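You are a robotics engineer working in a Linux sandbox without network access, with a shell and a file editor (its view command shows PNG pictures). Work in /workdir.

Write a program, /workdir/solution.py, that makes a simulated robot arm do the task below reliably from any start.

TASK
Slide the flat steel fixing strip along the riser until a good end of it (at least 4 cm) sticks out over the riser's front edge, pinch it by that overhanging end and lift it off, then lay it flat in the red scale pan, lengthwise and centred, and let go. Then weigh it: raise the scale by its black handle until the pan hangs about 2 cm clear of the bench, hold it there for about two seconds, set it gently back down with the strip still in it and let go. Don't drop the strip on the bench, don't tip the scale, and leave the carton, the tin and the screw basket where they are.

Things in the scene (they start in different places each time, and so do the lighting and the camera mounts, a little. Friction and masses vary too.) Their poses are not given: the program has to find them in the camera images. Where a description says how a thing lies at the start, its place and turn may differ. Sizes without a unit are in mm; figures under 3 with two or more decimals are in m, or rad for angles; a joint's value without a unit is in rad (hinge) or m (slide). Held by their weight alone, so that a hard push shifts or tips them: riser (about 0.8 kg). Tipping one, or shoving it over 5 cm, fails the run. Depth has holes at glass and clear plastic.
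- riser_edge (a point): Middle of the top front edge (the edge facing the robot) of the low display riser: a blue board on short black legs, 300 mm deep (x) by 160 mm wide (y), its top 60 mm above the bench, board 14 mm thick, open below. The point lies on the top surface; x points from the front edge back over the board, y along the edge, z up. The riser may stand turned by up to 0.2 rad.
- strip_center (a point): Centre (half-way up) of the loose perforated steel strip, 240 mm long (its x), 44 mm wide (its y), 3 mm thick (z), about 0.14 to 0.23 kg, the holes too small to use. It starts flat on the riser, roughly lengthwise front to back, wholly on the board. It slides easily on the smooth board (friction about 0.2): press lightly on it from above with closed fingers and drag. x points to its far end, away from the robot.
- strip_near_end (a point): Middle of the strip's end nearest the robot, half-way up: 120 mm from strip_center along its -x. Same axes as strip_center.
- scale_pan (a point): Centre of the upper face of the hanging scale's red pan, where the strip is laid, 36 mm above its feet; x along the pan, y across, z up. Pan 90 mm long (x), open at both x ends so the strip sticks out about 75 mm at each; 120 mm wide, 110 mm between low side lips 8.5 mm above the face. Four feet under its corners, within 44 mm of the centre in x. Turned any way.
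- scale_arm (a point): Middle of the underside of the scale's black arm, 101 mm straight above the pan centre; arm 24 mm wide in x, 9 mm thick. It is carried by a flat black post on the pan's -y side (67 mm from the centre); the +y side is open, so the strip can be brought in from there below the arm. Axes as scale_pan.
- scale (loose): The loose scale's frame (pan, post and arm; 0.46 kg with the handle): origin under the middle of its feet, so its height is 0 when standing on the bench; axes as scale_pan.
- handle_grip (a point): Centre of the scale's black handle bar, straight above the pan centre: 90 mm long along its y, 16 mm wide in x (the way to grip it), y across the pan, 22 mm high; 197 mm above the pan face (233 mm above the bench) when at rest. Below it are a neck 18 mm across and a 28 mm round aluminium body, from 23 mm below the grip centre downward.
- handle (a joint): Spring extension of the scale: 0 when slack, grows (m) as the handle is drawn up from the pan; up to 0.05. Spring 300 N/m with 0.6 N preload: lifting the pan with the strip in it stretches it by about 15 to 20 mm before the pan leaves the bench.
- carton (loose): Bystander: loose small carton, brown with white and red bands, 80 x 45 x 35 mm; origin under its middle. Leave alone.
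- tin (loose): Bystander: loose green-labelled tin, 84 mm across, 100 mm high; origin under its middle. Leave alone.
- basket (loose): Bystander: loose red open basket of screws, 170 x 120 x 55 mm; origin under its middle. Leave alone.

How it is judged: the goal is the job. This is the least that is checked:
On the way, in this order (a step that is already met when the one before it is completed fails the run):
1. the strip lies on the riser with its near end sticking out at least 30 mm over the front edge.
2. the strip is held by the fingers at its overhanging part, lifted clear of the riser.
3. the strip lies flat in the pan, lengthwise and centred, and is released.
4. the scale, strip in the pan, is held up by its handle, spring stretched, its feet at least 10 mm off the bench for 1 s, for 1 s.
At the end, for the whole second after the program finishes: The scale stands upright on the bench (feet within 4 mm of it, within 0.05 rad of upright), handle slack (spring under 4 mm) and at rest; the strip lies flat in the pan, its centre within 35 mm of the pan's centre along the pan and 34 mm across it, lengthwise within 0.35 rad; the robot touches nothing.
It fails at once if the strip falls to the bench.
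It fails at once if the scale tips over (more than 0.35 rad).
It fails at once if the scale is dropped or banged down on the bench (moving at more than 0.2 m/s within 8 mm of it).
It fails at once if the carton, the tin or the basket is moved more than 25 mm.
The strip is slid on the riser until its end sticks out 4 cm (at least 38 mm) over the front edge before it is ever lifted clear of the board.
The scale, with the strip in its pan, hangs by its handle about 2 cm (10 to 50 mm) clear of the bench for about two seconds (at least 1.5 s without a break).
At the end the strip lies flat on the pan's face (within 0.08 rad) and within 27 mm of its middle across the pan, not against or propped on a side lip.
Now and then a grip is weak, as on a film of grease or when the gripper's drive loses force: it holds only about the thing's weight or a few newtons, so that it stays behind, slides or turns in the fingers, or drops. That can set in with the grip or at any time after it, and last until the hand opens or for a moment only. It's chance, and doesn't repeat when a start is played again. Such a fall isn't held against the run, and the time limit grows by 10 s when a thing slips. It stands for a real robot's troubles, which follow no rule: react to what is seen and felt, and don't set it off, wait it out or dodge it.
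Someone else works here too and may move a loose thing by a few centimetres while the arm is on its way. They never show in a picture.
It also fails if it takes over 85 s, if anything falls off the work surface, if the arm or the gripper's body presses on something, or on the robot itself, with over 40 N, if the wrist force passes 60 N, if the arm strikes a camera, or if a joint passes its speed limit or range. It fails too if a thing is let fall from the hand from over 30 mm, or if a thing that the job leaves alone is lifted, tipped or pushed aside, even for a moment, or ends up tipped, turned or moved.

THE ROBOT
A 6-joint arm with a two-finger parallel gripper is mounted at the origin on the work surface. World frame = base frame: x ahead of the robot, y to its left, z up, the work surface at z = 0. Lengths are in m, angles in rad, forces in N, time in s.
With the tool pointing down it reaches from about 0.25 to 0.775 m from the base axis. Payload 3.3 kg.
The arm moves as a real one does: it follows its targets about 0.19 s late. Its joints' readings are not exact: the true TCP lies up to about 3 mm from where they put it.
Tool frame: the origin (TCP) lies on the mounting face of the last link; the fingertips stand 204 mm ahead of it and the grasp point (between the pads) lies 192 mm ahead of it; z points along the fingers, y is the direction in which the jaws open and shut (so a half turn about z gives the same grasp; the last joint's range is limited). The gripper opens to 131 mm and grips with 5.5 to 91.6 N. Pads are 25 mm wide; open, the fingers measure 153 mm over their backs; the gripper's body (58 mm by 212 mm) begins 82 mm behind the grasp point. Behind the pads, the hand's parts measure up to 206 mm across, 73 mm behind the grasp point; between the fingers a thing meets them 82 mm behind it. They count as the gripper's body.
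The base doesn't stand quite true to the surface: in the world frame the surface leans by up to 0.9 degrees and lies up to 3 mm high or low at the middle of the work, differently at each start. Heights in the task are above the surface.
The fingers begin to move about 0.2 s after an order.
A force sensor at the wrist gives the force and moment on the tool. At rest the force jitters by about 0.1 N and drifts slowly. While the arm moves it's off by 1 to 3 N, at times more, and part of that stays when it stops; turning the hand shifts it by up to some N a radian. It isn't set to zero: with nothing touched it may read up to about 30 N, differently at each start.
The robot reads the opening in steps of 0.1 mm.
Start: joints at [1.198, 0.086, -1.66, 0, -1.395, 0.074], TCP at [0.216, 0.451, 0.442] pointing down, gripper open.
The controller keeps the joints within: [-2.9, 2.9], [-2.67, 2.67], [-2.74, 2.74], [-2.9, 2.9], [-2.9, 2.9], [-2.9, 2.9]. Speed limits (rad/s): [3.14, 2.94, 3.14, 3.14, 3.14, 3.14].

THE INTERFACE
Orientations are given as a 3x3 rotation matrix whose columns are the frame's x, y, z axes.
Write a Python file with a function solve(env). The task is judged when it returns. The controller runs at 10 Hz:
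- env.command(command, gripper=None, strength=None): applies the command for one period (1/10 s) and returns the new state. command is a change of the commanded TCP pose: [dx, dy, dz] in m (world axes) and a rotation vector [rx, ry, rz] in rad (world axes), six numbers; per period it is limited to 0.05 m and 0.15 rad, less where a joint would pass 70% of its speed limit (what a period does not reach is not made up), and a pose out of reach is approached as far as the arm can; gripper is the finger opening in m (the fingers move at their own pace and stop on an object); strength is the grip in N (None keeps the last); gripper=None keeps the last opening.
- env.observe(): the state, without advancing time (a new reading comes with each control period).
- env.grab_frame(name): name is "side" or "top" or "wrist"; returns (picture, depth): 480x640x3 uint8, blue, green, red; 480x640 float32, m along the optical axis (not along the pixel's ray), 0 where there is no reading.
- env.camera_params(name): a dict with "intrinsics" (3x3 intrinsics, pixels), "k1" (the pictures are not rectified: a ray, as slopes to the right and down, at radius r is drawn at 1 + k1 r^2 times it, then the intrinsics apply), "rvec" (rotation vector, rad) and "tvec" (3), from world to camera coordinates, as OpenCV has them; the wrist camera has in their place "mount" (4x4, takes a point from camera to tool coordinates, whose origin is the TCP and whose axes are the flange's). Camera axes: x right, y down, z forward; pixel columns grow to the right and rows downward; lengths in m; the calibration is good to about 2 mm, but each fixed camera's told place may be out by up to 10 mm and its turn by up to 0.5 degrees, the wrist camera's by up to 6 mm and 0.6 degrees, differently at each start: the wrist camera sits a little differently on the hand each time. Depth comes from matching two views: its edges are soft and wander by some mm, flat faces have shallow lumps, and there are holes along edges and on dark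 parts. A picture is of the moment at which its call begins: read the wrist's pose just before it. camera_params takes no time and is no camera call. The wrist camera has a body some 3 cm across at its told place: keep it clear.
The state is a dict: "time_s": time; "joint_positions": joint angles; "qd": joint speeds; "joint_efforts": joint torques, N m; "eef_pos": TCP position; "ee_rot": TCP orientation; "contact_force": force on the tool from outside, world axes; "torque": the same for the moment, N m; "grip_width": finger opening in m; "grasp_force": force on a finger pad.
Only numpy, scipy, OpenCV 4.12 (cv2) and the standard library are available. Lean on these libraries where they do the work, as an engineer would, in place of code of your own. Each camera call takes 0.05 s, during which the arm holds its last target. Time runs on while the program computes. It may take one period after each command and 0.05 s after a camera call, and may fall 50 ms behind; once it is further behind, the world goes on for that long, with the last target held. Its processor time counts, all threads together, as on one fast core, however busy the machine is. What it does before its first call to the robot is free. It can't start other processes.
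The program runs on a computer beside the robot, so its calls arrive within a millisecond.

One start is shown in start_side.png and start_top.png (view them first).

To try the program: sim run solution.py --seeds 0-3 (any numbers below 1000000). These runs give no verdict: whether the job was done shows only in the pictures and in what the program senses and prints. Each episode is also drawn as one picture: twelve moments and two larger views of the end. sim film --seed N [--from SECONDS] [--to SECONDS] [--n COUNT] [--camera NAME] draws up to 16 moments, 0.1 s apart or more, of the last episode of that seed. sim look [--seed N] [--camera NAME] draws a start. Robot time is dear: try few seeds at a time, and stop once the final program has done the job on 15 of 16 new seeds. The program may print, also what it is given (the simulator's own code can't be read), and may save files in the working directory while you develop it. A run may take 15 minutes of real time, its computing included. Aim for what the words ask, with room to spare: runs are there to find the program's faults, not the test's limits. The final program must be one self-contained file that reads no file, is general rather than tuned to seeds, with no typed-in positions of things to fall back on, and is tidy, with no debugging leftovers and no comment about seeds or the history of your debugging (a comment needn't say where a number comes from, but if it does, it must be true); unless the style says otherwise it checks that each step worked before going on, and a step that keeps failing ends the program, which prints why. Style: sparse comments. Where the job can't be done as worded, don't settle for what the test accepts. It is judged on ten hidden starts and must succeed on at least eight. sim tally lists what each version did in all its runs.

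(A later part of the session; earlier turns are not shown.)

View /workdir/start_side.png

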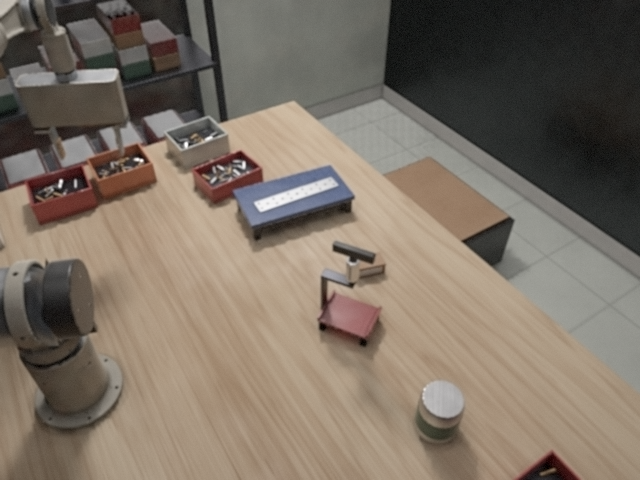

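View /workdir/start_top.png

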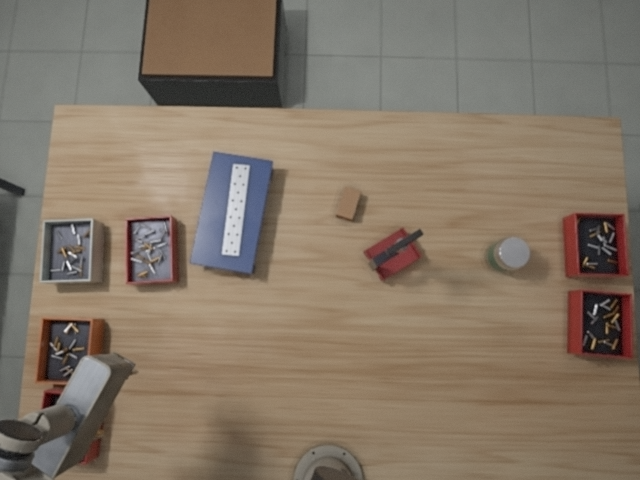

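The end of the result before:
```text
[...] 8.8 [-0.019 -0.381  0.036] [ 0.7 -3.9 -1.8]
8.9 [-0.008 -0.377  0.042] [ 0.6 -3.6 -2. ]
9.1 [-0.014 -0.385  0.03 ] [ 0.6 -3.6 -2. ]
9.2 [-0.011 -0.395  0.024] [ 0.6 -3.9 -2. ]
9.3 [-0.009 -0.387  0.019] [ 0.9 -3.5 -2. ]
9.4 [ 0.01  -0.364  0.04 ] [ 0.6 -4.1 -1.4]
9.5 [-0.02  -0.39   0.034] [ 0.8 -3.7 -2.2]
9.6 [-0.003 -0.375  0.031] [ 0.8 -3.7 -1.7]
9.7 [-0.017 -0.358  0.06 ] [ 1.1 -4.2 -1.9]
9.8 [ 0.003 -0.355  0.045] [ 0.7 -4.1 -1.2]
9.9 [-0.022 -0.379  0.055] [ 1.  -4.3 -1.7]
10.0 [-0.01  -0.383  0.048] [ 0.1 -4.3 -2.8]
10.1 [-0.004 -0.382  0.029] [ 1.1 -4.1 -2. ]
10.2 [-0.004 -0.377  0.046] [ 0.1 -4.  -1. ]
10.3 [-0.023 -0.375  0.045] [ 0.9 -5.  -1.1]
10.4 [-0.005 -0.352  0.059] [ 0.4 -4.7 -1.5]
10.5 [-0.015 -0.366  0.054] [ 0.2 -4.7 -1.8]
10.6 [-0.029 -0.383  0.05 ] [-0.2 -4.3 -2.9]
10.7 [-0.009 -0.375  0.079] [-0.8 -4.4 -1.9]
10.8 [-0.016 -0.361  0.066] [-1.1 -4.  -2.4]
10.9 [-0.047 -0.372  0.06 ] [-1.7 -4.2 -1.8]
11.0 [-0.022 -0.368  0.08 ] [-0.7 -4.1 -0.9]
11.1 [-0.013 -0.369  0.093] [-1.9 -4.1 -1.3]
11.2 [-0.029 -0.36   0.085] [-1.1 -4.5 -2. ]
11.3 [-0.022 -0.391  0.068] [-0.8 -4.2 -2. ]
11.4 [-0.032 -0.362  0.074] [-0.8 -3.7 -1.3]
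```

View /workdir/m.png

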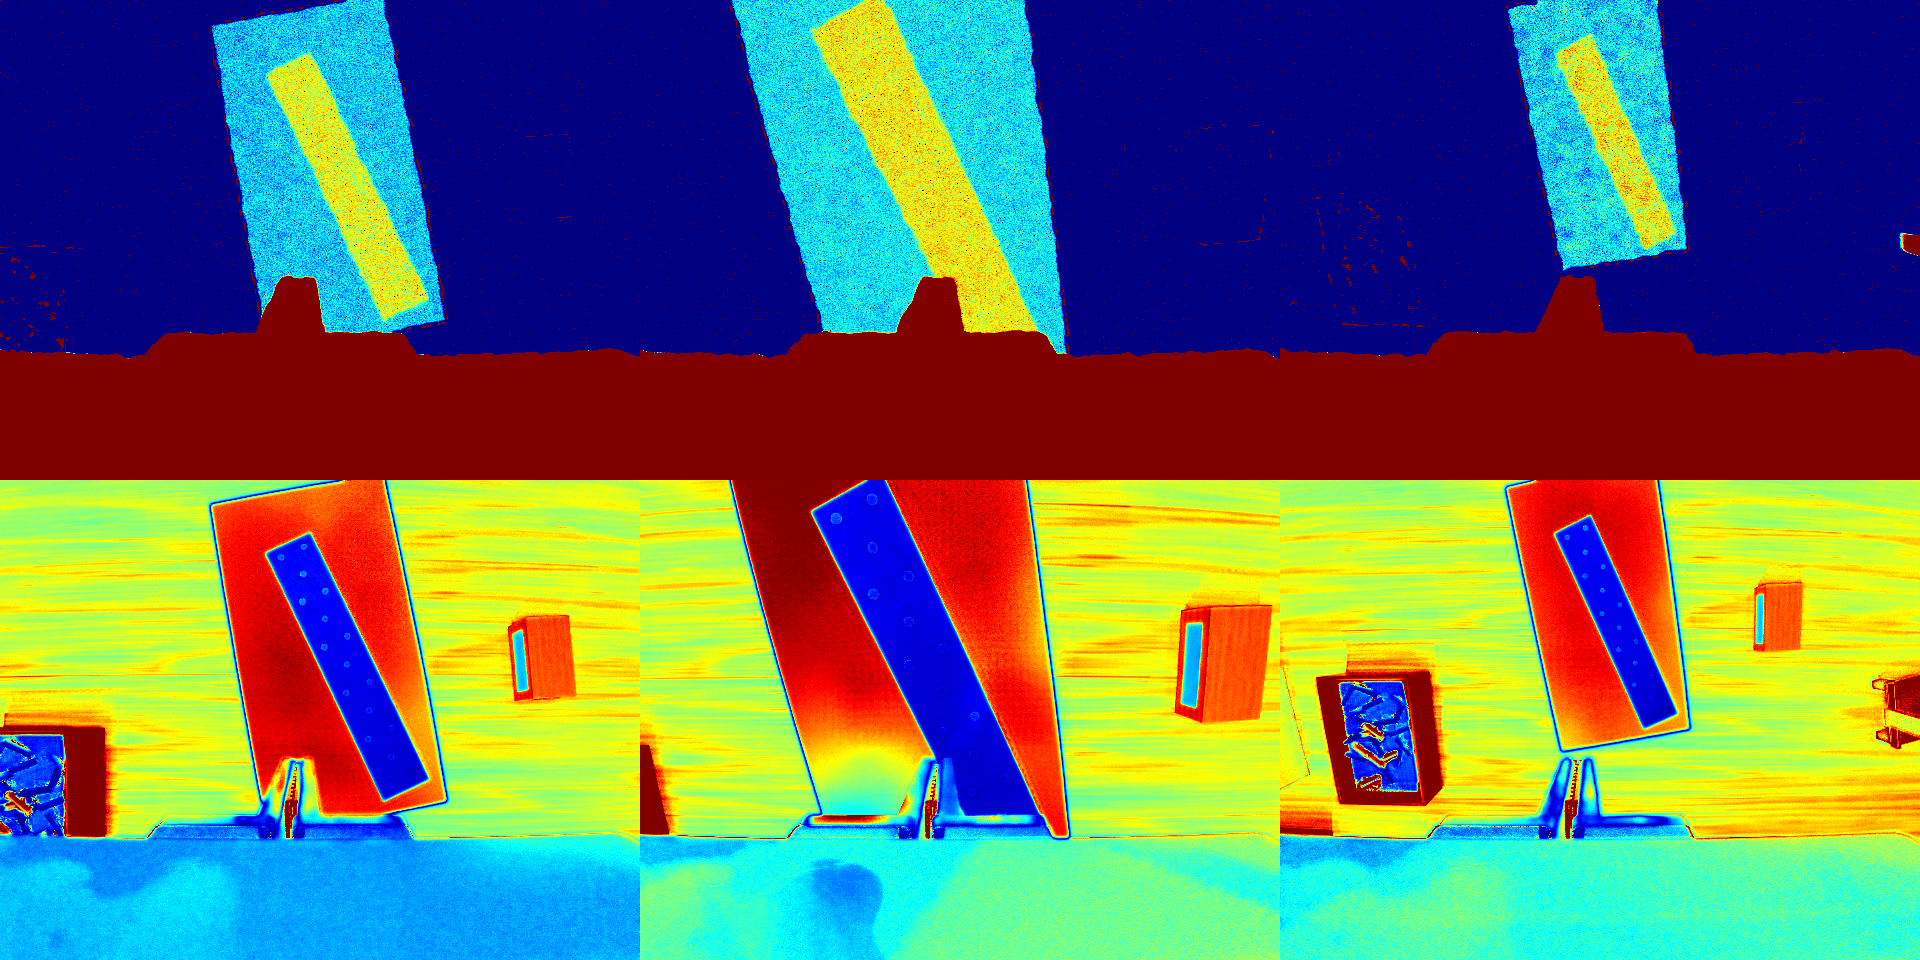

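```bash
cd /workdir; cat > solution.py <<'E'
"""Slide a steel strip off its riser, lay it in a hanging scale and weigh it.

Poses are 4x4 matrices whose z is the height above the bench. The hand's pose
is that of its grasp point.
"""
from itertools import product

import cv2
import numpy as np
from numpy.linalg import inv, norm
from scipy.spatial.transform import Rotation, Slerp

cv2.setNumThreads(1)

PERIOD = 0.1
GRASP_DEPTH, TIP = 0.192, 0.012
FINGER_FACE = 0.0125
STRIP, BOARD, PAN, BAR = (0.24, 0.044), (0.30, 0.16), (0.09, 0.12), (0.016, 0.09)
THICKNESS, BOARD_Z, PAN_Z, BAR_TOP = 0.003, 0.06, 0.036, 0.244
# The scale as boxes: half width in x, y range, z range.
SCALE_BOXES = [(0.045, -0.06, 0.06, 0.0, 0.045), (0.013, -0.073, -0.061, 0.0, 0.146),
               (0.014, -0.073, 0.014, 0.137, 0.146), (0.014, -0.014, 0.014, 0.146, 0.222),
               (0.008, -0.045, 0.045, 0.222, 0.244)]

OVERHANG = 0.06
PRESS_AT, PINCH_AT = -0.02, -0.1
LEAN = 0.26  # leaning the hand back keeps its camera clear of the scale's handle
PRESS_FORCE, GRIP_FORCE = 7.0, 80.0
OPENING = 0.072
SAFE_Z = 0.29
HANG, STRETCH, HOLD_TIME = 0.02, 0.0175, 2.2
PROBE, SAG_LIMIT = 0.09, 0.005
TRIES = 4


class Failed(Exception):
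    pass


def pose(x=0.0, y=0.0, z=0.0, yaw=0.0, pitch=0.0, roll=0.0):
    frame = np.eye(4)
    frame[:3, :3] = Rotation.from_euler("ZYX", [yaw, pitch, roll]).as_matrix()
    frame[:3, 3] = x, y, z
    return frame


def grip(x=0.0, z=0.0, lean=0.0, yaw=0.0):
    """A downward hand in a thing's frame."""
    return pose(x, 0.0, z, yaw, -lean, np.pi)


def apply(frame, points):
    return points @ frame[:3, :3].T + frame[:3, 3]


def yaw_of(frame):
    return np.arctan2(frame[1, 0], frame[0, 0])


def slope_of(frame):
    return np.arccos(min(1.0, frame[2, 2]))


def level(frame, z):
    return pose(frame[0, 3], frame[1, 3], z, yaw_of(frame))


def at_height(frame, z):
    return pose(z=z - frame[2, 3]) @ frame


def both_ways(frame):
    return [frame, frame @ pose(yaw=np.pi)]


def facing(frame, yaw):
    return max(both_ways(frame), key=lambda f: np.cos(yaw_of(f) - yaw))


def gap(a, b):
    """The largest shift between two poses of points within 0.1 m of their origin."""
    step = inv(a) @ b
    return norm(step[:3, 3]) + 0.1 * Rotation.from_matrix(step[:3, :3]).magnitude()


def lattice(xs, ys, zs):
    return np.array(list(product(xs, ys, zs)))


def fit_plane(points, plane, bands):
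    """Refine z = plane . (x, y, 1) on the points within ever narrower bands of it."""
    terms = np.c_[points[:, :2], np.ones(len(points))]
    for band in bands:
        near = abs(terms @ plane - points[:, 2]) < band
        if near.sum() < 30:
            break
        plane = np.linalg.lstsq(terms[near], points[near, 2], rcond=None)[0]
    return plane


def plane_z(plane, points):
    return points[..., 0] * plane[0] + points[..., 1] * plane[1] + plane[2]


# ---------------------------------------------------------------- vision

class Camera:
    def __init__(self, env, name):
        self.env, self.name = env, name
        params = env.camera_params(name)
        self.matrix = np.array(params["intrinsics"], float)
        self.k1 = params["k1"]
        pixels = np.dstack(np.meshgrid(np.arange(640.0), np.arange(480.0)))
        slopes = cv2.undistortPoints(pixels.reshape(-1, 1, 2), self.matrix, np.array([self.k1, 0, 0, 0]))
        self.rays = np.dstack([slopes.reshape(480, 640, 2), np.ones((480, 640))]).astype(np.float32)
        if "mount" in params:
            self.mount = pose(z=-GRASP_DEPTH) @ np.array(params["mount"])
        else:
            extrinsic = pose(*np.ravel(params["tvec"]))
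            extrinsic[:3, :3] = Rotation.from_rotvec(np.ravel(params["rvec"])).as_matrix()
            self.mount = inv(extrinsic)

    def grab(self):
        picture, depth = self.env.grab_frame(self.name)
        return picture, self.rays * np.where(depth > 0, depth, np.float32("nan"))[..., None]

    def project(self, points):
        slopes = points[..., :2] / np.maximum(points[..., 2:], 1e-3)
        radius2 = np.minimum((slopes ** 2).sum(-1, keepdims=True), 2.5)
        pixels = slopes * (1 + self.k1 * radius2) * self.matrix.diagonal()[:2] + self.matrix[:2, 2]
        return np.clip(pixels, -9, 999).astype(np.float32)


class View:
    """One picture with its points, levelled on the bench that it shows."""

    def __init__(self, camera, carrier=np.eye(4)):
        self.camera, self.carrier = camera, carrier
        self.picture, points = camera.grab()
        self.cloud = cv2.transform(points, (carrier @ camera.mount)[:3])
        self.floor = fit_plane(self.cloud[::6, ::6].reshape(-1, 3), np.zeros(3), (0.03, 0.015, 0.007, 0.004))
        self.cloud[..., 2] -= plane_z(self.floor, self.cloud)

    def sample(self, points):
        """The colour and the surface point seen on the line of sight to each point."""
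        world = points.copy()
        world[..., 2] += plane_z(self.floor, points)
        pixels = self.camera.project(apply(inv(self.carrier @ self.camera.mount), world))
        colour = cv2.remap(self.picture, pixels, None, cv2.INTER_LINEAR)
        seen = cv2.remap(self.cloud, pixels, None, cv2.INTER_NEAREST, borderValue=(np.nan,) * 3)
        return colour.astype(np.float32), seen


def saturation(bgr):
    return cv2.cvtColor(bgr, cv2.COLOR_BGR2HSV)[..., 1]


def steel(bgr):
    return np.clip((0.19 - saturation(bgr)) / 0.06, -1, 1)


def blue_or_steel(bgr):
    return np.where(bgr[..., 0] > 0.93 * bgr[..., 2], 1.0, -1.0)


def red(bgr):
    b, g, r = np.moveaxis(bgr, -1, 0)
    return np.where(r - g > 2 * np.maximum(g - b, 0) + 14, 1.0, np.minimum(steel(bgr), 0))


def any_colour(bgr):
    return np.ones(bgr.shape[:2])


def match(views, guess, size, colour, band, reach, turn, cell):
    """The best rectangle in the plane of guess, and the share of it that is confirmed.

    A cell speaks for the rectangle if it has the colour, against it if one sees
    past it, and neither way if it is hidden.
    """
    rim = int(0.009 / cell)
    half = int((np.hypot(*size) / 2 + reach) / cell) + rim
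    x, y = np.meshgrid(*[np.arange(-half, half + 1) * cell] * 2)
    grid = apply(guess, np.dstack([x, y, 0 * x]))
    votes = np.zeros(x.shape, np.float32)
    for view in views:
        bgr, seen = view.sample(grid)
        above = seen[..., 2] - grid[..., 2]
        votes += np.where(abs(above) <= band, colour(bgr), np.where(above < 0, -1, 0))
    votes = np.clip(votes, -1, 1)
    inner = [int(side / cell) | 1 for side in size]
    outer = [side + 2 * rim for side in inner]
    distance = np.hypot(x, y)
    penalty = np.where(distance > reach, np.inf, 0.2 * distance * inner[0] * inner[1])
    best = (-np.inf,)
    for angle in np.linspace(-turn, turn, 2 * int(turn * max(size) / cell / 2 + 1) + 1):
        turned = cv2.warpAffine(votes, cv2.getRotationMatrix2D((half, half), np.degrees(angle), 1), x.shape)
        inside = cv2.boxFilter(turned, -1, inner, normalize=False)
        score = 2 * inside - cv2.boxFilter(turned, -1, outer, normalize=False) - penalty
        k = score.argmax()
        if score.flat[k] > best[0]:
            best = score.flat[k], angle, k, inside.flat[k] / np.prod(inner)
    _, angle, k, share = best
    return guess @ pose(yaw=angle) @ pose(x.flat[k], y.flat[k]), share


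def locate(views, guess, size, colour, band, reach=0.06, turn=0.5):
    rough, _ = match(views, guess, size, colour, band, reach, turn, 0.003)
    return match(views, rough, size, colour, band, 0.006, 0.04, 0.001)


def find_board(view):
    bgr = view.picture.astype(np.float32)
    blue = (bgr[..., 0] > 1.25 * bgr[..., 2] + 10) & (abs(view.cloud[..., 2] - BOARD_Z) < 0.015)
    blue &= norm(view.cloud[..., :2], axis=-1) < 1.0
    if blue.sum() < 300:
        return None
    guess = pose(*np.median(view.cloud[blue], 0)[:2], BOARD_Z)
    board, share = locate([view], guess, BOARD, blue_or_steel, 0.012)
    return board if share > 0.5 else None


def find_scale(views, points):
    top = points[abs(points[:, 2] - 0.235) < 0.02, :2]
    if len(top) < 20:
        raise Failed("the scale's handle is not to be seen")
    top = top[norm(top - np.median(top, 0), axis=1) < 0.06]
    across = np.linalg.eigh(np.cov(top.T))[1][:, 0]
    guess = pose(*top.mean(0), PAN_Z, np.arctan2(across[1], across[0]))
    pan, share = locate(views, guess, PAN, red, 0.014, 0.04, 0.4)
    if share < 0.25:
        raise Failed("the scale's pan is not to be seen")

    def post_points(frame):
        return (abs(apply(inv(frame), points) - [0, -0.06, 0.09]) < [0.025, 0.025, 0.03]).all(1).sum()

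    return max(both_ways(pan), key=post_points)


def find_strip(views, guess, band, reach, turn):
    """The strip's upper face, which may lean; None if it is not seen."""
    x, y = np.meshgrid(np.linspace(-0.11, 0.11, 80), np.linspace(-0.016, 0.016, 12))
    face = np.dstack([x, y, 0 * x])
    for _ in range(2):
        guess, _ = match(views, guess, STRIP, steel, band, reach, turn, 0.003)
        samples = [view.sample(apply(guess, face)) for view in views]
        points = apply(inv(guess), np.vstack([seen[steel(bgr) > 0] for bgr, seen in samples]))
        a, b, c = fit_plane(points, np.zeros(3), (band, max(band / 3, 0.005), 0.004))
        guess = guess @ pose(z=c, pitch=-np.arctan(a), roll=np.arctan(b))
        band, reach, turn = 0.008, 0.04, 0.2
    strip, share = match(views, guess, STRIP, steel, band, 0.006, 0.04, 0.001)
    return strip if share > 0.25 else None


# ---------------------------------------------------------------- planning

HAND_POINTS = np.vstack([
    lattice((-0.013, 0.013), (-0.048, -0.02, 0.02, 0.048), (TIP, -0.02, -0.05)),
    lattice((-0.023, 0.023), (-0.075, -0.04, 0.0, 0.04, 0.075), (-0.073,)),
    lattice((-0.029, 0.029), np.linspace(-0.106, 0.106, 8), (-0.082, -0.125, -0.17)),
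    lattice((0.0,), (-0.106, 0.106), (-0.082, -0.125, -0.17)),
    lattice((0.06, 0.097), (-0.012, 0.025), (-0.155, -0.19))])
STRIP_POINTS = lattice(np.linspace(-0.12, 0.12, 9), (-0.022, 0.022), (0.0,))


def reachable(hands):
    wrist = hands[..., :3, 3] - 0.337 * hands[..., :3, 2]
    stretch = norm(wrist - [0, 0, 0.279], axis=-1)
    outward = wrist[..., :2] / norm(wrist[..., :2], axis=-1, keepdims=True)
    heading = (outward * hands[..., :2, 0]).sum(-1)
    return (stretch < 0.84) & (norm(wrist[..., :2], axis=-1) > 0.22) & (heading > -0.72)


class Room:
    """The level distance to the nearest obstacle, in layers of height."""
    CELL, LAYER, CORNER, SHAPE = 0.005, 0.01, np.array([0.0, -0.8]), (220, 320)

    def __init__(self, points, pan, board):
        in_pan, on_board = apply(inv(pan), points), apply(inv(board), points)
        known = (abs(in_pan[:, :2]) < [0.06, 0.085]).all(1) | (abs(on_board[:, :2]) < [0.165, 0.095]).all(1)
        points = points[~known]
        heights = np.zeros(self.SHAPE, np.float32)
        np.maximum.at(heights, self.index(points), points[:, 2])
        heights = cv2.medianBlur(heights, 3)
        self.bystanders = self.distances(heights > 0.02)
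        boxes = [(pan, box) for box in SCALE_BOXES] + [(board, (0.15, -0.08, 0.08, 0.0, BOARD_Z))]
        layers = []
        for z in np.arange(32) * self.LAYER:
            solid = np.uint8(heights > max(z, 0.02))
            for frame, (x, y0, y1, z0, z1) in boxes:
                if z0 - 0.015 < z < z1 + 0.004:
                    corners = apply(frame, np.array([[-x, y0, 0], [x, y0, 0], [x, y1, 0], [-x, y1, 0]]))
                    cv2.fillConvexPoly(solid, np.int32(self.index(corners)[::-1]).T.copy(), 1)
            layers.append(self.distances(solid))
        self.layers = np.array(layers)

    def distances(self, solid):
        return np.minimum(cv2.distanceTransform(np.uint8(solid == 0), cv2.DIST_L2, 5) * self.CELL, 1.0)

    def index(self, points):
        cells = np.clip((points[..., :2] - self.CORNER) / self.CELL + 0.5, 0, np.subtract(self.SHAPE, 1))
        return cells[..., 0].astype(int), cells[..., 1].astype(int)

    def clearance(self, frames, shape):
        points = shape @ np.swapaxes(frames[..., :3, :3], -1, -2) + frames[..., None, :3, 3]
        layer = np.clip(points[..., 2] / self.LAYER, 0, len(self.layers) - 1).astype(int)
        return self.layers[(layer,) + self.index(points)].min(-1)

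    def best(self, hands, enough=0.035):
        """The first reachable hand pose with enough room, else the one with most."""
        hands = np.array(hands)
        room = np.where(reachable(hands), np.minimum(self.clearance(hands, HAND_POINTS), enough), -1)
        if room.max() < 0.005:
            raise Failed("there is no room for the hand")
        return int(room.argmax())

    def leg_cost(self, starts, ends, hold):
        """The cost of carrying the strip straight between rows of (x, y, z, yaw)."""
        starts, ends = np.broadcast_arrays(starts, ends)
        states = np.linspace(starts, ends, 14, axis=1)
        strips = np.tile(np.eye(4), states.shape[:2] + (1, 1))
        strips[..., :3, 3] = states[..., :3]
        turns = Rotation.from_euler("z", states[..., 3].reshape(-1, 1)).as_matrix()
        strips[..., :3, :3] = turns.reshape(states.shape[:2] + (3, 3))
        room = self.clearance(strips, np.vstack([STRIP_POINTS, apply(hold, HAND_POINTS)]))
        axis = strips[..., None, :3, 3] + strips[..., None, :3, 0] * np.linspace(-0.12, 0.12, 5)[:, None]
        over = self.bystanders[self.index(axis)].min(-1) < 0.04
        length = norm((ends - starts) * [1, 1, 1, 0.2], axis=1)
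        tight = np.clip(1 - room / 0.06, 0, 1) ** 2
        cost = length * (1 + 6 * tight.mean(1) + 4 * over.mean(1)) + tight.max(1)
        return np.where((room.min(1) > 0.007) & reachable(strips @ hold).all(1), cost, np.inf)

    def route(self, strip, hold, approaches):
        """Strip poses by one corner to the best of the (entry, goal, extra cost) approaches."""
        def state(frame):
            bearing = np.arctan2(frame[1, 3], frame[0, 3])
            return np.r_[frame[:3, 3], bearing + np.angle(np.exp(1j * (yaw_of(frame) - bearing)))]

        start = state(strip)
        entries = np.array([state(entry) for entry, _, _ in approaches])
        goals = np.array([state(goal) for _, goal, _ in approaches])
        last = self.leg_cost(entries, goals, hold) + [extra for _, _, extra in approaches]
        offsets = lattice((-0.2, -0.1, 0.0, 0.1), (-0.1, 0.0, 0.1), (-0.4, 0.0, 0.4))
        best = (np.inf,)
        for k in np.argsort(last):
            if last[k] + norm((entries[k] - start) * [1, 1, 1, 0.2]) >= best[0]:
                continue
            corners = np.tile((start + entries[k]) / 2, (len(offsets), 1))
            corners[:, :2] += offsets[:, :2]
            corners[:, 2] = max(start[2], entries[k, 2])
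            corners[:, 3] += offsets[:, 2] * (entries[k, 3] - start[3])
            cost = self.leg_cost(start, corners, hold) + self.leg_cost(corners, entries[k], hold) + last[k]
            if cost.min() < best[0]:
                best = cost.min(), corners[cost.argmin()], k
        if np.isinf(best[0]):
            raise Failed("there is no free way to carry the strip")
        _, corner, k = best
        states = np.vstack([np.linspace(start, corner, 4)[1:], np.linspace(corner, entries[k], 4)[1:]])
        return [pose(*row) for row in states], approaches[k][1]


# ---------------------------------------------------------------- arm

class Arm:
    def __init__(self, env):
        self.env, self.state = env, env.observe()
        self.floor, self.z_error = np.zeros(3), 0.0
        self.commanded = self.flange()

    def flange(self):
        frame = pose(*self.state["eef_pos"])
        frame[:3, :3] = self.state["ee_rot"]
        return frame

    def bench_z(self, hand):
        return plane_z(self.floor, hand[:3, 3]) + self.z_error

    def levelled(self, flange):
        hand = flange @ pose(z=GRASP_DEPTH)
        return pose(z=-self.bench_z(hand)) @ hand

    @property
    def hand(self):
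        return self.levelled(self.flange())

    @property
    def target(self):
        return self.levelled(self.commanded)

    @property
    def force(self):
        return np.array(self.state["contact_force"])

    @property
    def moment(self):
        """The moment about the jaws' axis."""
        return np.array(self.state["ee_rot"])[:, 1] @ self.state["torque"]

    @property
    def width(self):
        return self.state["grip_width"]

    @property
    def time(self):
        return self.state["time_s"]

    def step(self, hand, **jaws):
        flange = pose(z=self.bench_z(hand)) @ hand @ pose(z=-GRASP_DEPTH)
        turn = Rotation.from_matrix(flange[:3, :3] @ self.commanded[:3, :3].T).as_rotvec()
        self.state = self.env.command(np.r_[flange[:3, 3] - self.commanded[:3, 3], turn], **jaws)
        self.commanded = flange

    def wait(self, periods, **jaws):
        for _ in range(periods):
            self.step(self.target, **jaws)

    def settle(self):
        for _ in range(8):
            self.wait(1)
            if abs(np.array(self.state["qd"])).max() < 0.012:
                break

    def move(self, path, speed=0.35, stop=None, settle=True, **jaws):
        """Go through the poses; False if stop() ended it early."""
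        path = np.array([self.target] + list(path))
        turns = Rotation.from_matrix(path[:, :3, :3])
        flanges = (path @ pose(z=-GRASP_DEPTH))[:, :3, 3]
        lengths = np.max([norm(np.diff(path[:, :3, 3], axis=0), axis=1), norm(np.diff(flanges, axis=0), axis=1),
                          0.3 * (turns[1:] * turns[:-1].inv()).magnitude()], axis=0)
        marks = np.r_[0, np.cumsum(lengths + 1e-6)]
        ramp = np.ones(1 + int(min(speed, marks[-1] / 0.25) / 0.1))
        pace = np.convolve(np.ones(int(marks[-1] / speed / PERIOD) + 1), ramp)
        along = np.minimum(np.cumsum(pace) / pace.sum(), 1) * marks[-1]
        for s, turn in zip(along, Slerp(marks, turns)(along).as_matrix()):
            hand = pose(*[np.interp(s, marks, path[:, k, 3]) for k in range(3)])
            hand[:3, :3] = turn
            self.step(hand, **jaws)
            if stop and stop():
                return False
        if settle:
            self.settle()
        return True

    def touch(self, goal, speed=0.01, force=3.0):
        """Move until something pushes back; True if it did."""
        free, towards = self.force, self.target[:3, 3] - goal[:3, 3]
        towards /= norm(towards) + 1e-9

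        def pushed():
            return (self.force - free) @ towards > force

        if self.move([goal], speed, pushed, settle=False) and self.move([goal], stop=pushed, settle=False):
            self.wait(2)
            if not pushed():
                return False
        self.step(self.hand)
        return True

    def jaws(self, opening, strength=GRIP_FORCE):
        self.wait(3, gripper=opening, strength=strength)
        for _ in range(10):
            before = self.width
            self.wait(1)
            if abs(self.width - before) < 0.0005:
                break

    def travel(self, goal, **jaws):
        """Go over everything on the bench, turning the way that the last joint allows."""
        start = self.target
        up, over = (at_height(end, max(end[2, 3], SAFE_Z)) for end in (start, goal))
        middle = (up[:3, 3] + over[:3, 3]) / 2
        bearing = np.arctan2(middle[1], middle[0])
        headings = np.angle(np.exp(1j * (np.array([yaw_of(start), yaw_of(goal)]) - bearing)))
        halfway = pose(*middle, bearing + headings.mean(), 0.0, np.pi)
        self.move([up] + [halfway] * int(np.ptp(headings) > 2.5) + [over, goal], **jaws)


# ---------------------------------------------------------------- the job

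class Job:
    def __init__(self, env):
        self.wrist = Camera(env, "wrist")
        self.fixed = [Camera(env, "top"), Camera(env, "side")]
        self.arm = Arm(env)
        self.board = self.pan = self.strip = self.room = None
        self.hold = self.rest = None
        self.z_known = False

    def say(self, text):
        print(f"{self.arm.time:5.1f} s  {text}")

    def look(self):
        view = View(self.wrist, self.arm.flange() @ pose(z=GRASP_DEPTH))
        self.arm.floor = view.floor
        return view

    def calibrate_wrist(self):
        """Shift the camera's mount so that it sees the open fingers where they are."""
        points = apply(self.wrist.mount, self.wrist.grab()[1].reshape(-1, 3))
        errors = []
        for y in (-self.arm.width / 2, self.arm.width / 2):
            finger = points[(abs(points - [0, y, -0.017]) < [0.03, 0.02, 0.015]).all(1)]
            if len(finger) > 100:
                face = np.percentile(finger[:, 0], 85)
                errors.append([face - FINGER_FACE, np.median(finger[finger[:, 0] < face - 0.006, 1]) - y])
        if errors:
            self.wrist.mount = pose(*-np.mean(errors, 0)) @ self.wrist.mount

    def things(self, views, hand, held=False):
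        """The points that stand above the bench, without the robot and what it holds."""
        found = []
        for view in views:
            cloud = view.cloud
            x, y, z = cv2.split(cv2.transform(cloud, inv(hand)[:3]))
            robot = (abs(x) < 0.035) & (abs(y) < self.arm.width / 2 + 0.03) & (z < TIP + 0.005)
            robot |= (abs(x - 0.025) < 0.08) & (abs(y) < 0.125) & (z < -0.06)
            robot |= (cloud[..., 2] > 0.27) | (np.hypot(cloud[..., 0], cloud[..., 1]) < 0.2)
            if self.strip is not None:
                x, y, z = cv2.split(cv2.transform(cloud, inv(hand @ inv(self.hold) if held else self.strip)[:3]))
                robot |= (abs(x) < 0.135) & (abs(y) < 0.037) & (abs(z) < 0.02)
            keep = (cv2.dilate(np.uint8(robot), np.ones((9, 9))) == 0) & (cloud[..., 2] > 0.015)
            points = cloud[keep]
            found.append(points[np.hypot(points[:, 0], points[:, 1]) < 0.95])
        return np.vstack(found)

    def track_scale(self, views, band=0.014):
        pan, share = locate(views, self.pan, PAN, red, band, 0.07)
        if share > 0.15:
            self.pan = pan
        return share > 0.15

    def update_room(self, held=False):
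        views = [View(camera) for camera in self.fixed]
        self.track_scale(views)
        self.room = Room(self.things(views, self.arm.hand, held), self.pan, self.board)

    def survey(self):
        self.calibrate_wrist()
        views, start = [View(camera) for camera in self.fixed], self.arm.hand
        boards = [find_board(view) for view in views]
        seen = [board for board in boards if board is not None]
        if not seen:
            raise Failed("the riser is not to be seen")
        self.arm.move([at_height(start, SAFE_Z), seen[0] @ grip(-0.12, 0.17, LEAN)])
        close = self.look()
        self.board, share = locate([close], seen[0], BOARD, blue_or_steel, 0.006, 0.05, 0.2)
        if share < 0.5:
            raise Failed("the riser is not where the fixed cameras show it")
        # The riser ties the fixed cameras to the wrist camera.
        for view, board in zip(views, boards):
            if board is not None and gap(board, self.board) < 0.035:
                shift = self.board[:3, 3] - board[:3, 3]
                view.camera.mount = pose(*shift) @ view.camera.mount
                view.cloud += shift
        points = self.things(views, start)
        self.pan = find_scale(views, points)
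        self.room = Room(points, self.pan, self.board)
        self.strip = find_strip([close], self.board @ pose(z=THICKNESS), 0.008, 0.1, 0.9)
        if self.strip is None:
            raise Failed("the strip is not on the riser")

    def see_strip(self, view):
        strip = find_strip([view], self.strip, 0.012, 0.06, 0.5)
        if strip is not None:
            self.strip = strip
        return strip is not None

    def search(self):
        """Find the strip wherever it lies, from above where it was last."""
        for _ in range(2):
            over = level(self.strip, SAFE_Z)
            over = facing(over, np.arctan2(over[1, 3], over[0, 3]))
            self.arm.travel(over @ grip(-0.03, lean=LEAN), gripper=OPENING)
            view = self.look()
            self.track_scale([view], 0.01)
            strip = find_strip([view], level(self.strip, 0.035), 0.045, 0.15, np.pi / 2)
            if strip is not None:
                self.strip = strip
                return
            strip = find_strip([View(self.fixed[0])], level(self.strip, 0.035), 0.045, 0.3, np.pi / 2)
            if strip is not None:
                self.strip = strip
        raise Failed("the strip is not to be seen")

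    def on_board(self):
        x, y, z = (inv(self.board) @ self.strip)[:3, 3]
        return abs(x) < 0.15 and abs(y) < 0.08 and abs(z) < 0.008 and slope_of(self.strip) < 0.05

    def on_pan(self):
        x, y, z = (inv(self.pan) @ self.strip)[:3, 3]
        return abs(x) < 0.05 and abs(y) < 0.065 and abs(z) < 0.02 and abs(self.strip[2, 0]) < 0.12

    def well_laid(self):
        strip = facing(inv(self.pan) @ self.strip, 0.0)
        centred = (abs(strip[:3, 3]) < [0.022, 0.018, 0.008]).all()
        return centred and abs(yaw_of(strip)) < 0.2 and slope_of(strip) < 0.06

    def overhang(self):
        """How far the near end's shorter corner sticks out over the front edge."""
        strip = facing(inv(self.board) @ self.strip, 0.0)
        return -apply(strip, lattice((-0.12,), (-0.022, 0.022), (0.0,)))[:, 0].max() - BOARD[0] / 2

    def ready_to_pinch(self):
        strip = facing(inv(self.board) @ self.strip, 0.0)
        return self.overhang() > 0.046 and abs(yaw_of(strip)) < 0.35

    def edge_poses(self):
        return [self.board @ pose(-0.03 - OVERHANG, y, THICKNESS) for y in (0.0, 0.025, -0.025)]

    def view_edge(self):
        """Look at the strip on the riser from above its near end."""
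        self.strip = facing(self.strip, yaw_of(self.board))
        self.arm.move([pose(z=0.02) @ self.arm.target, self.strip @ grip(PINCH_AT, 0.1, LEAN)], gripper=OPENING)
        if not self.see_strip(self.look()):
            self.search()

    def hover(self, hold, height, **jaws):
        """Bring the hand above its hold on the strip, following the strip if it has been moved."""
        for _ in range(TRIES):
            before = self.strip
            self.arm.move([pose(z=height) @ before @ hold], **jaws)
            if not self.see_strip(self.look()):
                return False
            if gap(before, self.strip) < 0.01:
                return True
        return False

    def slide(self):
        arm = self.arm
        self.strip = facing(self.strip, yaw_of(self.board))
        holds = [grip(PRESS_AT, TIP, yaw=yaw) for yaw in (0.0, np.pi / 2, -np.pi / 2)]
        hold = holds[self.room.best([self.strip @ hold for hold in holds])]
        if not self.hover(hold, 0.03, gripper=0.0, strength=30.0):
            return self.search()
        ends = self.edge_poses()
        end = ends[self.room.best([end @ grip(PINCH_AT, lean=LEAN) for end in ends])]
        press = level(self.strip, BOARD_Z + THICKNESS) @ hold
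        arm.move([pose(z=0.004 if self.z_known else 0.009) @ press], 0.15)
        free = arm.force[2]
        if not arm.touch(pose(z=-0.012) @ press):
            arm.move([pose(z=0.03) @ press])
            return self.search()
        arm.z_error += arm.hand[2, 3] - press[2, 3]
        self.z_known = True
        sink = 0.001
        turns = Slerp([0, 1], Rotation.from_matrix([press[:3, :3], (end @ hold)[:3, :3]]))
        steps = int(gap(press, end @ hold) / 0.006) + 4
        for share in (1 - np.cos(np.linspace(0, np.pi, steps + 1))) / 2:
            hand = pose(*(1 - share) * press[:3, 3] + share * (end @ hold)[:3, 3])
            hand[:3, :3] = turns(share).as_matrix()
            sink += np.clip((PRESS_FORCE - arm.force[2] + free) * 4e-5, -5e-4, 3e-4)
            arm.step(pose(z=-sink) @ hand)
        arm.wait(2)
        arm.move([pose(z=0.012) @ arm.target], 0.1, settle=False)
        self.strip = end
        self.view_edge()
        self.say(f"slid: the strip sticks out {1000 * self.overhang():.0f} mm")

    def probe(self):
        """The height of the held strip ahead of the fingers, in the frame where it should be."""
        to_strip = self.hold @ self.wrist.mount
        spots = lattice(self.hold[0, 3] + PROBE + np.linspace(-0.012, 0.012, 9), np.linspace(-0.01, 0.01, 7), (0.0,))
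        pixels = self.wrist.project(apply(inv(to_strip), spots))[None]
        seen = cv2.remap(self.wrist.grab()[1], pixels, None, cv2.INTER_NEAREST)[0]
        heights = apply(to_strip, seen[np.isfinite(seen[:, 2])])[:, 2]
        return np.median(heights) if len(heights) else -1.0

    def gripping(self, width):
        return abs(self.arm.width - width) < 0.006

    def slipped(self):
        return not self.gripping(STRIP[1]) or abs(self.probe() - self.rest) > SAG_LIMIT

    def carry(self, strips, speed=0.28):
        """Move the held strip through the poses; False if it slips."""
        moment = self.arm.moment

        def slipping():
            felt = abs(self.arm.moment - moment) > 0.09 or not self.gripping(STRIP[1])
            return felt and self.slipped()

        return self.arm.move([strip @ self.hold for strip in strips], speed, slipping) and not self.slipped()

    def close_and_lift(self, height):
        """Grip the strip where the hand is and lift it; if it stays behind, let go again."""
        arm = self.arm
        arm.jaws(0.0)
        closed = arm.target
        self.hold = inv(self.strip) @ closed
        self.hold = pose(self.hold[0, 3], 0.0, self.hold[2, 3], 0.0, np.arcsin(-self.hold[2, 0]), np.pi)
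        if self.gripping(STRIP[1]):
            self.rest = self.probe()
            arm.move([pose(z=0.018) @ closed], 0.08)
            if not self.slipped():
                if height <= arm.target[2, 3] - self.hold[2, 3] or self.carry([level(self.strip, height)], 0.15):
                    return True
            if self.gripping(STRIP[1]):
                arm.touch(closed, 0.04, 8.0)
        self.say("the grip did not hold")
        arm.jaws(OPENING)
        return False

    def pinch(self):
        """Take the strip by its free end, across its edges."""
        hold = grip(PINCH_AT, -0.001, LEAN)
        if not self.hover(hold, 0.03, gripper=OPENING):
            return False
        if self.on_board() and not self.ready_to_pinch():
            return False
        self.arm.move([pose(z=0.018) @ self.strip @ hold], 0.1, settle=False)
        if self.arm.touch(self.strip @ hold, 0.04, 5.0):
            self.say("the fingers met something on the way down")
            return False
        return self.close_and_lift(0.0)

    def let_go(self):
        self.arm.jaws(OPENING)
        self.arm.move([self.arm.target @ pose(z=-0.035)], 0.2, settle=False)

    def lower(self, strip):
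        """Put the held strip down at the pose and let go."""
        sag = np.clip((self.rest - self.probe()) / PROBE, -0.06, 0.06)
        hand = strip @ self.hold @ pose(pitch=sag)
        self.arm.move([pose(z=0.008) @ hand], 0.12)
        self.arm.touch(pose(z=-0.003) @ hand, 0.012, 2.0)
        self.strip = strip
        self.let_go()

    def rescue(self):
        """The strip has slipped: lower it onto whatever is below, and find it again."""
        arm = self.arm
        self.say("the strip slipped")
        arm.settle()
        self.strip = arm.hand @ inv(self.hold)
        if self.gripping(STRIP[1]):
            x, y, _ = apply(inv(self.board) @ self.strip, np.array([0.11, 0.0, 0.0]))
            axis = apply(inv(self.pan) @ self.strip, lattice(np.linspace(0.0, 0.11, 9), (0.0,), (0.0,)))
            arm.wait(1, strength=12.0)
            if abs(x) < 0.145 and abs(y) < 0.075:
                self.strip = self.edge_poses()[0]
            elif (abs(axis[:, :2]) < [0.035, 0.05]).all(1).any():
                self.strip = facing(self.pan, yaw_of(self.strip)) @ pose(z=THICKNESS)
            else:
                self.strip = level(self.strip, THICKNESS)
            hand = self.strip @ self.hold
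            arm.move([at_height(hand, arm.target[2, 3])], 0.15)
            if not arm.touch(at_height(hand, max(hand[2, 3], 0.03)), 0.05, 7.0):
                arm.touch(at_height(hand, max(hand[2, 3], TIP + 0.005)), 0.02, 7.0)
        self.let_go()
        self.search()

    def pan_approaches(self):
        for strip, z in product(both_ways(self.pan), (0.07, 0.118)):
            goal = level(strip, z)
            room = self.room.clearance(strip @ self.hold, HAND_POINTS)
            if room < 0.005:
                continue
            extra = 2 * np.clip(1 - room / 0.06, 0, 1) ** 2 + 4 * (z - 0.07)
            for back, aside in ((0.0, 0.11), (0.07, 0.11), (0.15, 0.08), (0.2, 0.0)):
                yield pose(*aside * self.pan[:3, 1]) @ goal @ pose(-back), goal, extra

    def bring_to_pan(self):
        for attempt in range(TRIES):
            before = self.pan
            self.update_room(held=True)
            if attempt and gap(before, self.pan) < 0.015:
                return self.carry([facing(level(self.pan, goal[2, 3]), yaw_of(goal))], 0.2)
            approaches = list(self.pan_approaches())
            if not approaches:
                raise Failed("there is no room for the hand at either end of the pan")
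            path, goal = self.room.route(self.arm.target @ inv(self.hold), self.hold, approaches)
            if not self.carry(path):
                return False
        raise Failed("the scale keeps moving")

    def lay(self):
        for _ in range(TRIES):
            held = self.arm.target @ inv(self.hold)
            if not self.track_scale([self.look()], 0.01):
                self.update_room(held=True)
            goal = facing(self.pan, yaw_of(held)) @ pose(z=THICKNESS)
            over = at_height(goal, held[2, 3])
            if gap(over, held) < 0.012:
                break
            if not self.carry([over], 0.15):
                return self.rescue()
        self.lower(goal)
        self.view_handle()
        self.say("laid the strip in the pan")

    def transfer(self):
        """Pinch the strip's free end, on the riser or askew in the pan, and lay it in the pan."""
        from_board = self.on_board()
        if from_board:
            self.strip = facing(self.strip, yaw_of(self.board))
            if self.arm.target[2, 3] > 0.2:
                self.arm.travel(self.strip @ grip(PINCH_AT, 0.1, LEAN))
        else:
            self.update_room()
            ends = both_ways(self.strip)
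            self.strip = ends[self.room.best([end @ grip(PINCH_AT, lean=LEAN) for end in ends], 0.06)]
            self.arm.travel(pose(z=0.06) @ self.strip @ grip(PINCH_AT, lean=LEAN))
        if not self.pinch():
            return self.view_edge() if from_board else self.search()
        self.say("lifted the strip by its end")
        if from_board and not self.bring_to_pan():
            return self.rescue()
        self.lay()

    def put_back(self):
        """Pick up a fallen strip and lay it on the riser again."""
        arm = self.arm
        self.update_room()
        ways = both_ways(facing(self.strip, np.arctan2(self.strip[1, 3], self.strip[0, 3])))
        options = [(way, grip(x, TIP - THICKNESS)) for x in (0.0, -0.03, -0.06, -0.085, -0.105) for way in ways]
        self.strip, hold = options[self.room.best([way @ hold for way, hold in options], 0.02)]
        arm.travel(pose(z=0.08) @ self.strip @ hold, gripper=OPENING)
        if not self.hover(hold, 0.03):
            return self.search()
        arm.move([self.strip @ hold @ pose(z=-0.007)], 0.12)
        arm.touch(self.strip @ hold @ pose(z=0.006))
        if not self.close_and_lift(0.09):
            return self.search()
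        self.say("picked the strip up again")
        goals = [at_height(way, 0.09) for end in self.edge_poses() for way in both_ways(end)]
        path, goal = self.room.route(arm.target @ inv(self.hold), self.hold, [(g, g, 0.0) for g in goals])
        if not self.carry(path):
            return self.rescue()
        self.lower(at_height(goal, BOARD_Z + THICKNESS))
        self.view_edge()

    def handle_grip(self, bar):
        ways = [way @ grip(z=-0.008, yaw=np.pi / 2) for way in both_ways(bar)]
        bearing = np.arctan2(bar[1, 3], bar[0, 3])
        return max(ways, key=lambda way: np.cos(yaw_of(way) - bearing))

    def view_handle(self):
        self.arm.travel(at_height(self.handle_grip(self.pan), SAFE_Z), gripper=OPENING)
        view = self.look()
        self.track_scale([view], 0.01)
        if not self.see_strip(view):
            self.search()

    def hang_height(self):
        """How far the strip, and so the pan, is above its place of rest."""
        view = self.look()
        spots = lattice(np.r_[-0.1:-0.04:12j, 0.04:0.1:12j], np.linspace(-0.012, 0.012, 7), (0.0,))
        bgr, seen = view.sample(apply(self.strip, spots)[None])
        heights = seen[(steel(bgr) > 0) & (abs(seen[..., 2] - 0.07) < 0.05)][:, 2]
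        return np.median(heights) - self.strip[2, 3] if len(heights) > 10 else 0.0

    def reach_handle(self):
        arm = self.arm
        if gap(arm.target, at_height(self.handle_grip(self.pan), SAFE_Z)) > 0.06:
            self.view_handle()
        for _ in range(TRIES):
            view = self.look()
            self.track_scale([view], 0.01)
            self.see_strip(view)
            bar, share = locate([view], at_height(self.pan, BAR_TOP), BAR, any_colour, 0.012, 0.015, 0.1)
            hand = facing(at_height(self.pan, BAR_TOP) @ pose((inv(self.pan) @ bar)[0, 3]), yaw_of(arm.target) - np.pi / 2)
            hand = hand @ grip(z=-0.008, yaw=np.pi / 2)
            over = pose(z=0.035) @ hand
            if share > 0.3 and gap(arm.target, over) < 0.006:
                return not arm.touch(hand, 0.06, 5.0)
            arm.move([over], 0.2)
        return False

    def weigh(self):
        arm = self.arm
        weighed = False
        if self.reach_handle():
            arm.jaws(0.0)
            rest, free = arm.target, arm.force[2]
            if self.gripping(BAR[0]):
                weighed = self.hang(rest)
                self.set_down(rest, free)
            arm.jaws(OPENING)
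        arm.move([at_height(arm.target, SAFE_Z)], 0.2)
        view = self.look()
        self.track_scale([view], 0.01)
        if not self.see_strip(view):
            self.search()
        if not weighed:
            self.say("the scale did not stay up")
        return weighed

    def hang(self, rest):
        arm = self.arm
        arm.move([pose(z=STRETCH + HANG) @ rest], 0.04)
        height = self.hang_height()
        if height > 0.008 and abs(height - HANG) > 0.004:
            arm.move([pose(z=HANG - height) @ arm.target], 0.04)
        since = arm.time
        while arm.time - since < HOLD_TIME:
            height = self.hang_height()
            if height < 0.012 or not self.gripping(BAR[0]):
                return False
            arm.wait(2)
        self.say(f"held the scale {1000 * height:.0f} mm above the bench")
        return True

    def set_down(self, rest, free):
        arm = self.arm
        if self.gripping(BAR[0]):
            arm.move([at_height(rest, rest[2, 3] + 0.001)], 0.03, lambda: arm.force[2] > free + 4.0)

    def run(self):
        self.survey()
        tries = dict.fromkeys((self.slide, self.transfer, self.put_back, self.weigh), 0)
        weighed = False
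        while not (weighed and self.well_laid()):
            if self.well_laid():
                action = self.weigh
            elif self.on_board():
                action = self.transfer if self.ready_to_pinch() else self.slide
            else:
                action = self.transfer if self.on_pan() else self.put_back
            tries[action] += 1
            if tries[action] > TRIES:
                raise Failed(f"the step '{action.__name__}' keeps failing")
            weighed = bool(action())
        self.say("done")


def solve(env):
    try:
        Job(env).run()
    except Failed as reason:
        print("Stopped:", reason)
E
cat > dev.py <<'E'
import sys, time, pickle, traceback, numpy as np, os
src=open('/workdir/solution.py').read()
S={'__name__':'S'}; exec(compile(src,'solution.py','exec'),S)
CFG={}
if os.path.exists('/workdir/cfg.py'): exec(open('/workdir/cfg.py').read(),CFG)
class Env:
    def __init__(s,e): s.e=e; s.log=[]; s.frames=[]; s.job=None
    def observe(s): return s.e.observe()
    def camera_params(s,n): return s.e.camera_params(n)
    def grab_frame(s,n):
        st=s.e.observe(); f=s.e.grab_frame(n); s.frames.append((n,st,f)); return f
    def command(s,c,gripper=None,strength=None):
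        if 'inject' in CFG: gripper,strength=CFG['inject'](s,gripper,strength)
        st=s.e.command(c,gripper=gripper,strength=strength); s.log.append((st,np.array(c),gripper,s.phase[-1])); return st
def f3(T): 
    return None if T is None else np.r_[T[:3,3]*1000,S['yaw_of'](T)*57.3,S['slope_of'](T)*57.3].round(1).tolist()
def solve(env):
    e=Env(env); e.phase=['-']; J=S['Job']; job=e.job=J(e); notes=[]
    def wrap(name):
        fn=getattr(job,name)
        def w(*a,**k):
            e.phase.append(name); r=fn(*a,**k); e.phase.pop()
            extra={'see_strip':lambda:f3(job.strip),'track_scale':lambda:f3(job.pan),'survey':lambda:(f3(job.board),f3(job.pan),f3(job.strip)),'search':lambda:f3(job.strip),'slide':lambda:job.arm.z_error}.get(name,lambda:'')()
            notes.append(f'{job.arm.time:5.1f} {name} {r if not isinstance(r,(float,np.floating)) else round(float(r),4)} {extra}'); return r
        w.__name__=name; setattr(job,name,w)
    for n in 'survey see_strip track_scale search slide pinch close_and_lift probe carry lower rescue bring_to_pan lay put_back hang_height reach_handle hang set_down weigh'.split(): wrap(n)
    m0=job.wrist.mount.copy(); f0=[c.mount.copy() for c in job.fixed]
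    try: job.run()
    except Exception as x: print('EXC',traceback.format_exc()[-900:])
    print('cal',((job.wrist.mount-m0)[:2,3]*1000).round(1),'z',round(job.arm.z_error*1000,1),[((c.mount-m)[:2,3]*1000).round(1).tolist() for c,m in zip(job.fixed,f0)])
    if job.strip is not None and job.pan is not None: print('strip in pan',f3(S['facing'](np.linalg.inv(job.pan)@job.strip,0)),'maxq',np.abs([l[0]['joint_positions'] for l in e.log]).max(0).round(2))
    tag='%d'%(time.time()*1000%1e8); print('tag',tag)
    open(f'/workdir/data/{tag}.txt','w').write('\n'.join(notes)+'\n')
    pickle.dump(dict(log=e.log,frames=[(n,st,(f[0],f[1].astype(np.float32))) for n,st,f in e.frames],params={n:env.camera_params(n) for n in('top','side','wrist')}),open(f'/workdir/data/{tag}.pkl','wb'))
E
df -h /workdir | tail -1; sim run dev.py --seeds 1; cat $(ls -t data/*.txt | head -1)
```

```text
/dev/vda        252G  1.6G   80G   2% /
seed 1: ran (3.93 s, 0.23 s of it while the program computed)
  peaks (forces smoothed over 0.04 s; joint_speed as a share of its limit): {'wrist_N': 2.68, 'joint_speed': 0.2}
  printed:
    EXC Traceback (most recent call last):
      File "/workdir/dev.py", line 28, in solve
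        try: job.run()
             ~~~~~~~^^
      File "solution.py", line 922, in run
        weighed = bool(action())
                       ~~~~~~^^
      File "/workdir/dev.py", line 22, in w
        e.phase.append(name); r=fn(*a,**k); e.phase.pop()
                                ~~^^^^^^^^
      File "solution.py", line 632, in slide
        hold = holds[self.room.best([self.strip @ hold for hold in holds])]
                     ~~~~~~~~~~~~~~^^^^^^^^^^^^^^^^^^^^^^^^^^^^^^^^^^^^^^^
      File "solution.py", line 314, in best
        raise Failed("there is no room for the hand")
    S.Failed: there is no room for the hand
    
    cal [2.7 3.3] z 0.0 [[10.1, -11.4], [-2.0, 6.1]]
    strip in pan [-208.6, -377.5, 26.9, 9.2, 0.0] maxq [1.2  0.11 1.77 0.06 1.45 0.23]
    tag 23275476
seed 1 drawn, picture: /workdir/pics/film_4_1.png
1 run
  2.5 survey None ([694.1, 175.5, 60.0, 9.9, 0.0], [585.9, -261.7, 36.0, -164.0, 0.0], [682.1, 158.8, 62.9, 25.2, 0.0])
```

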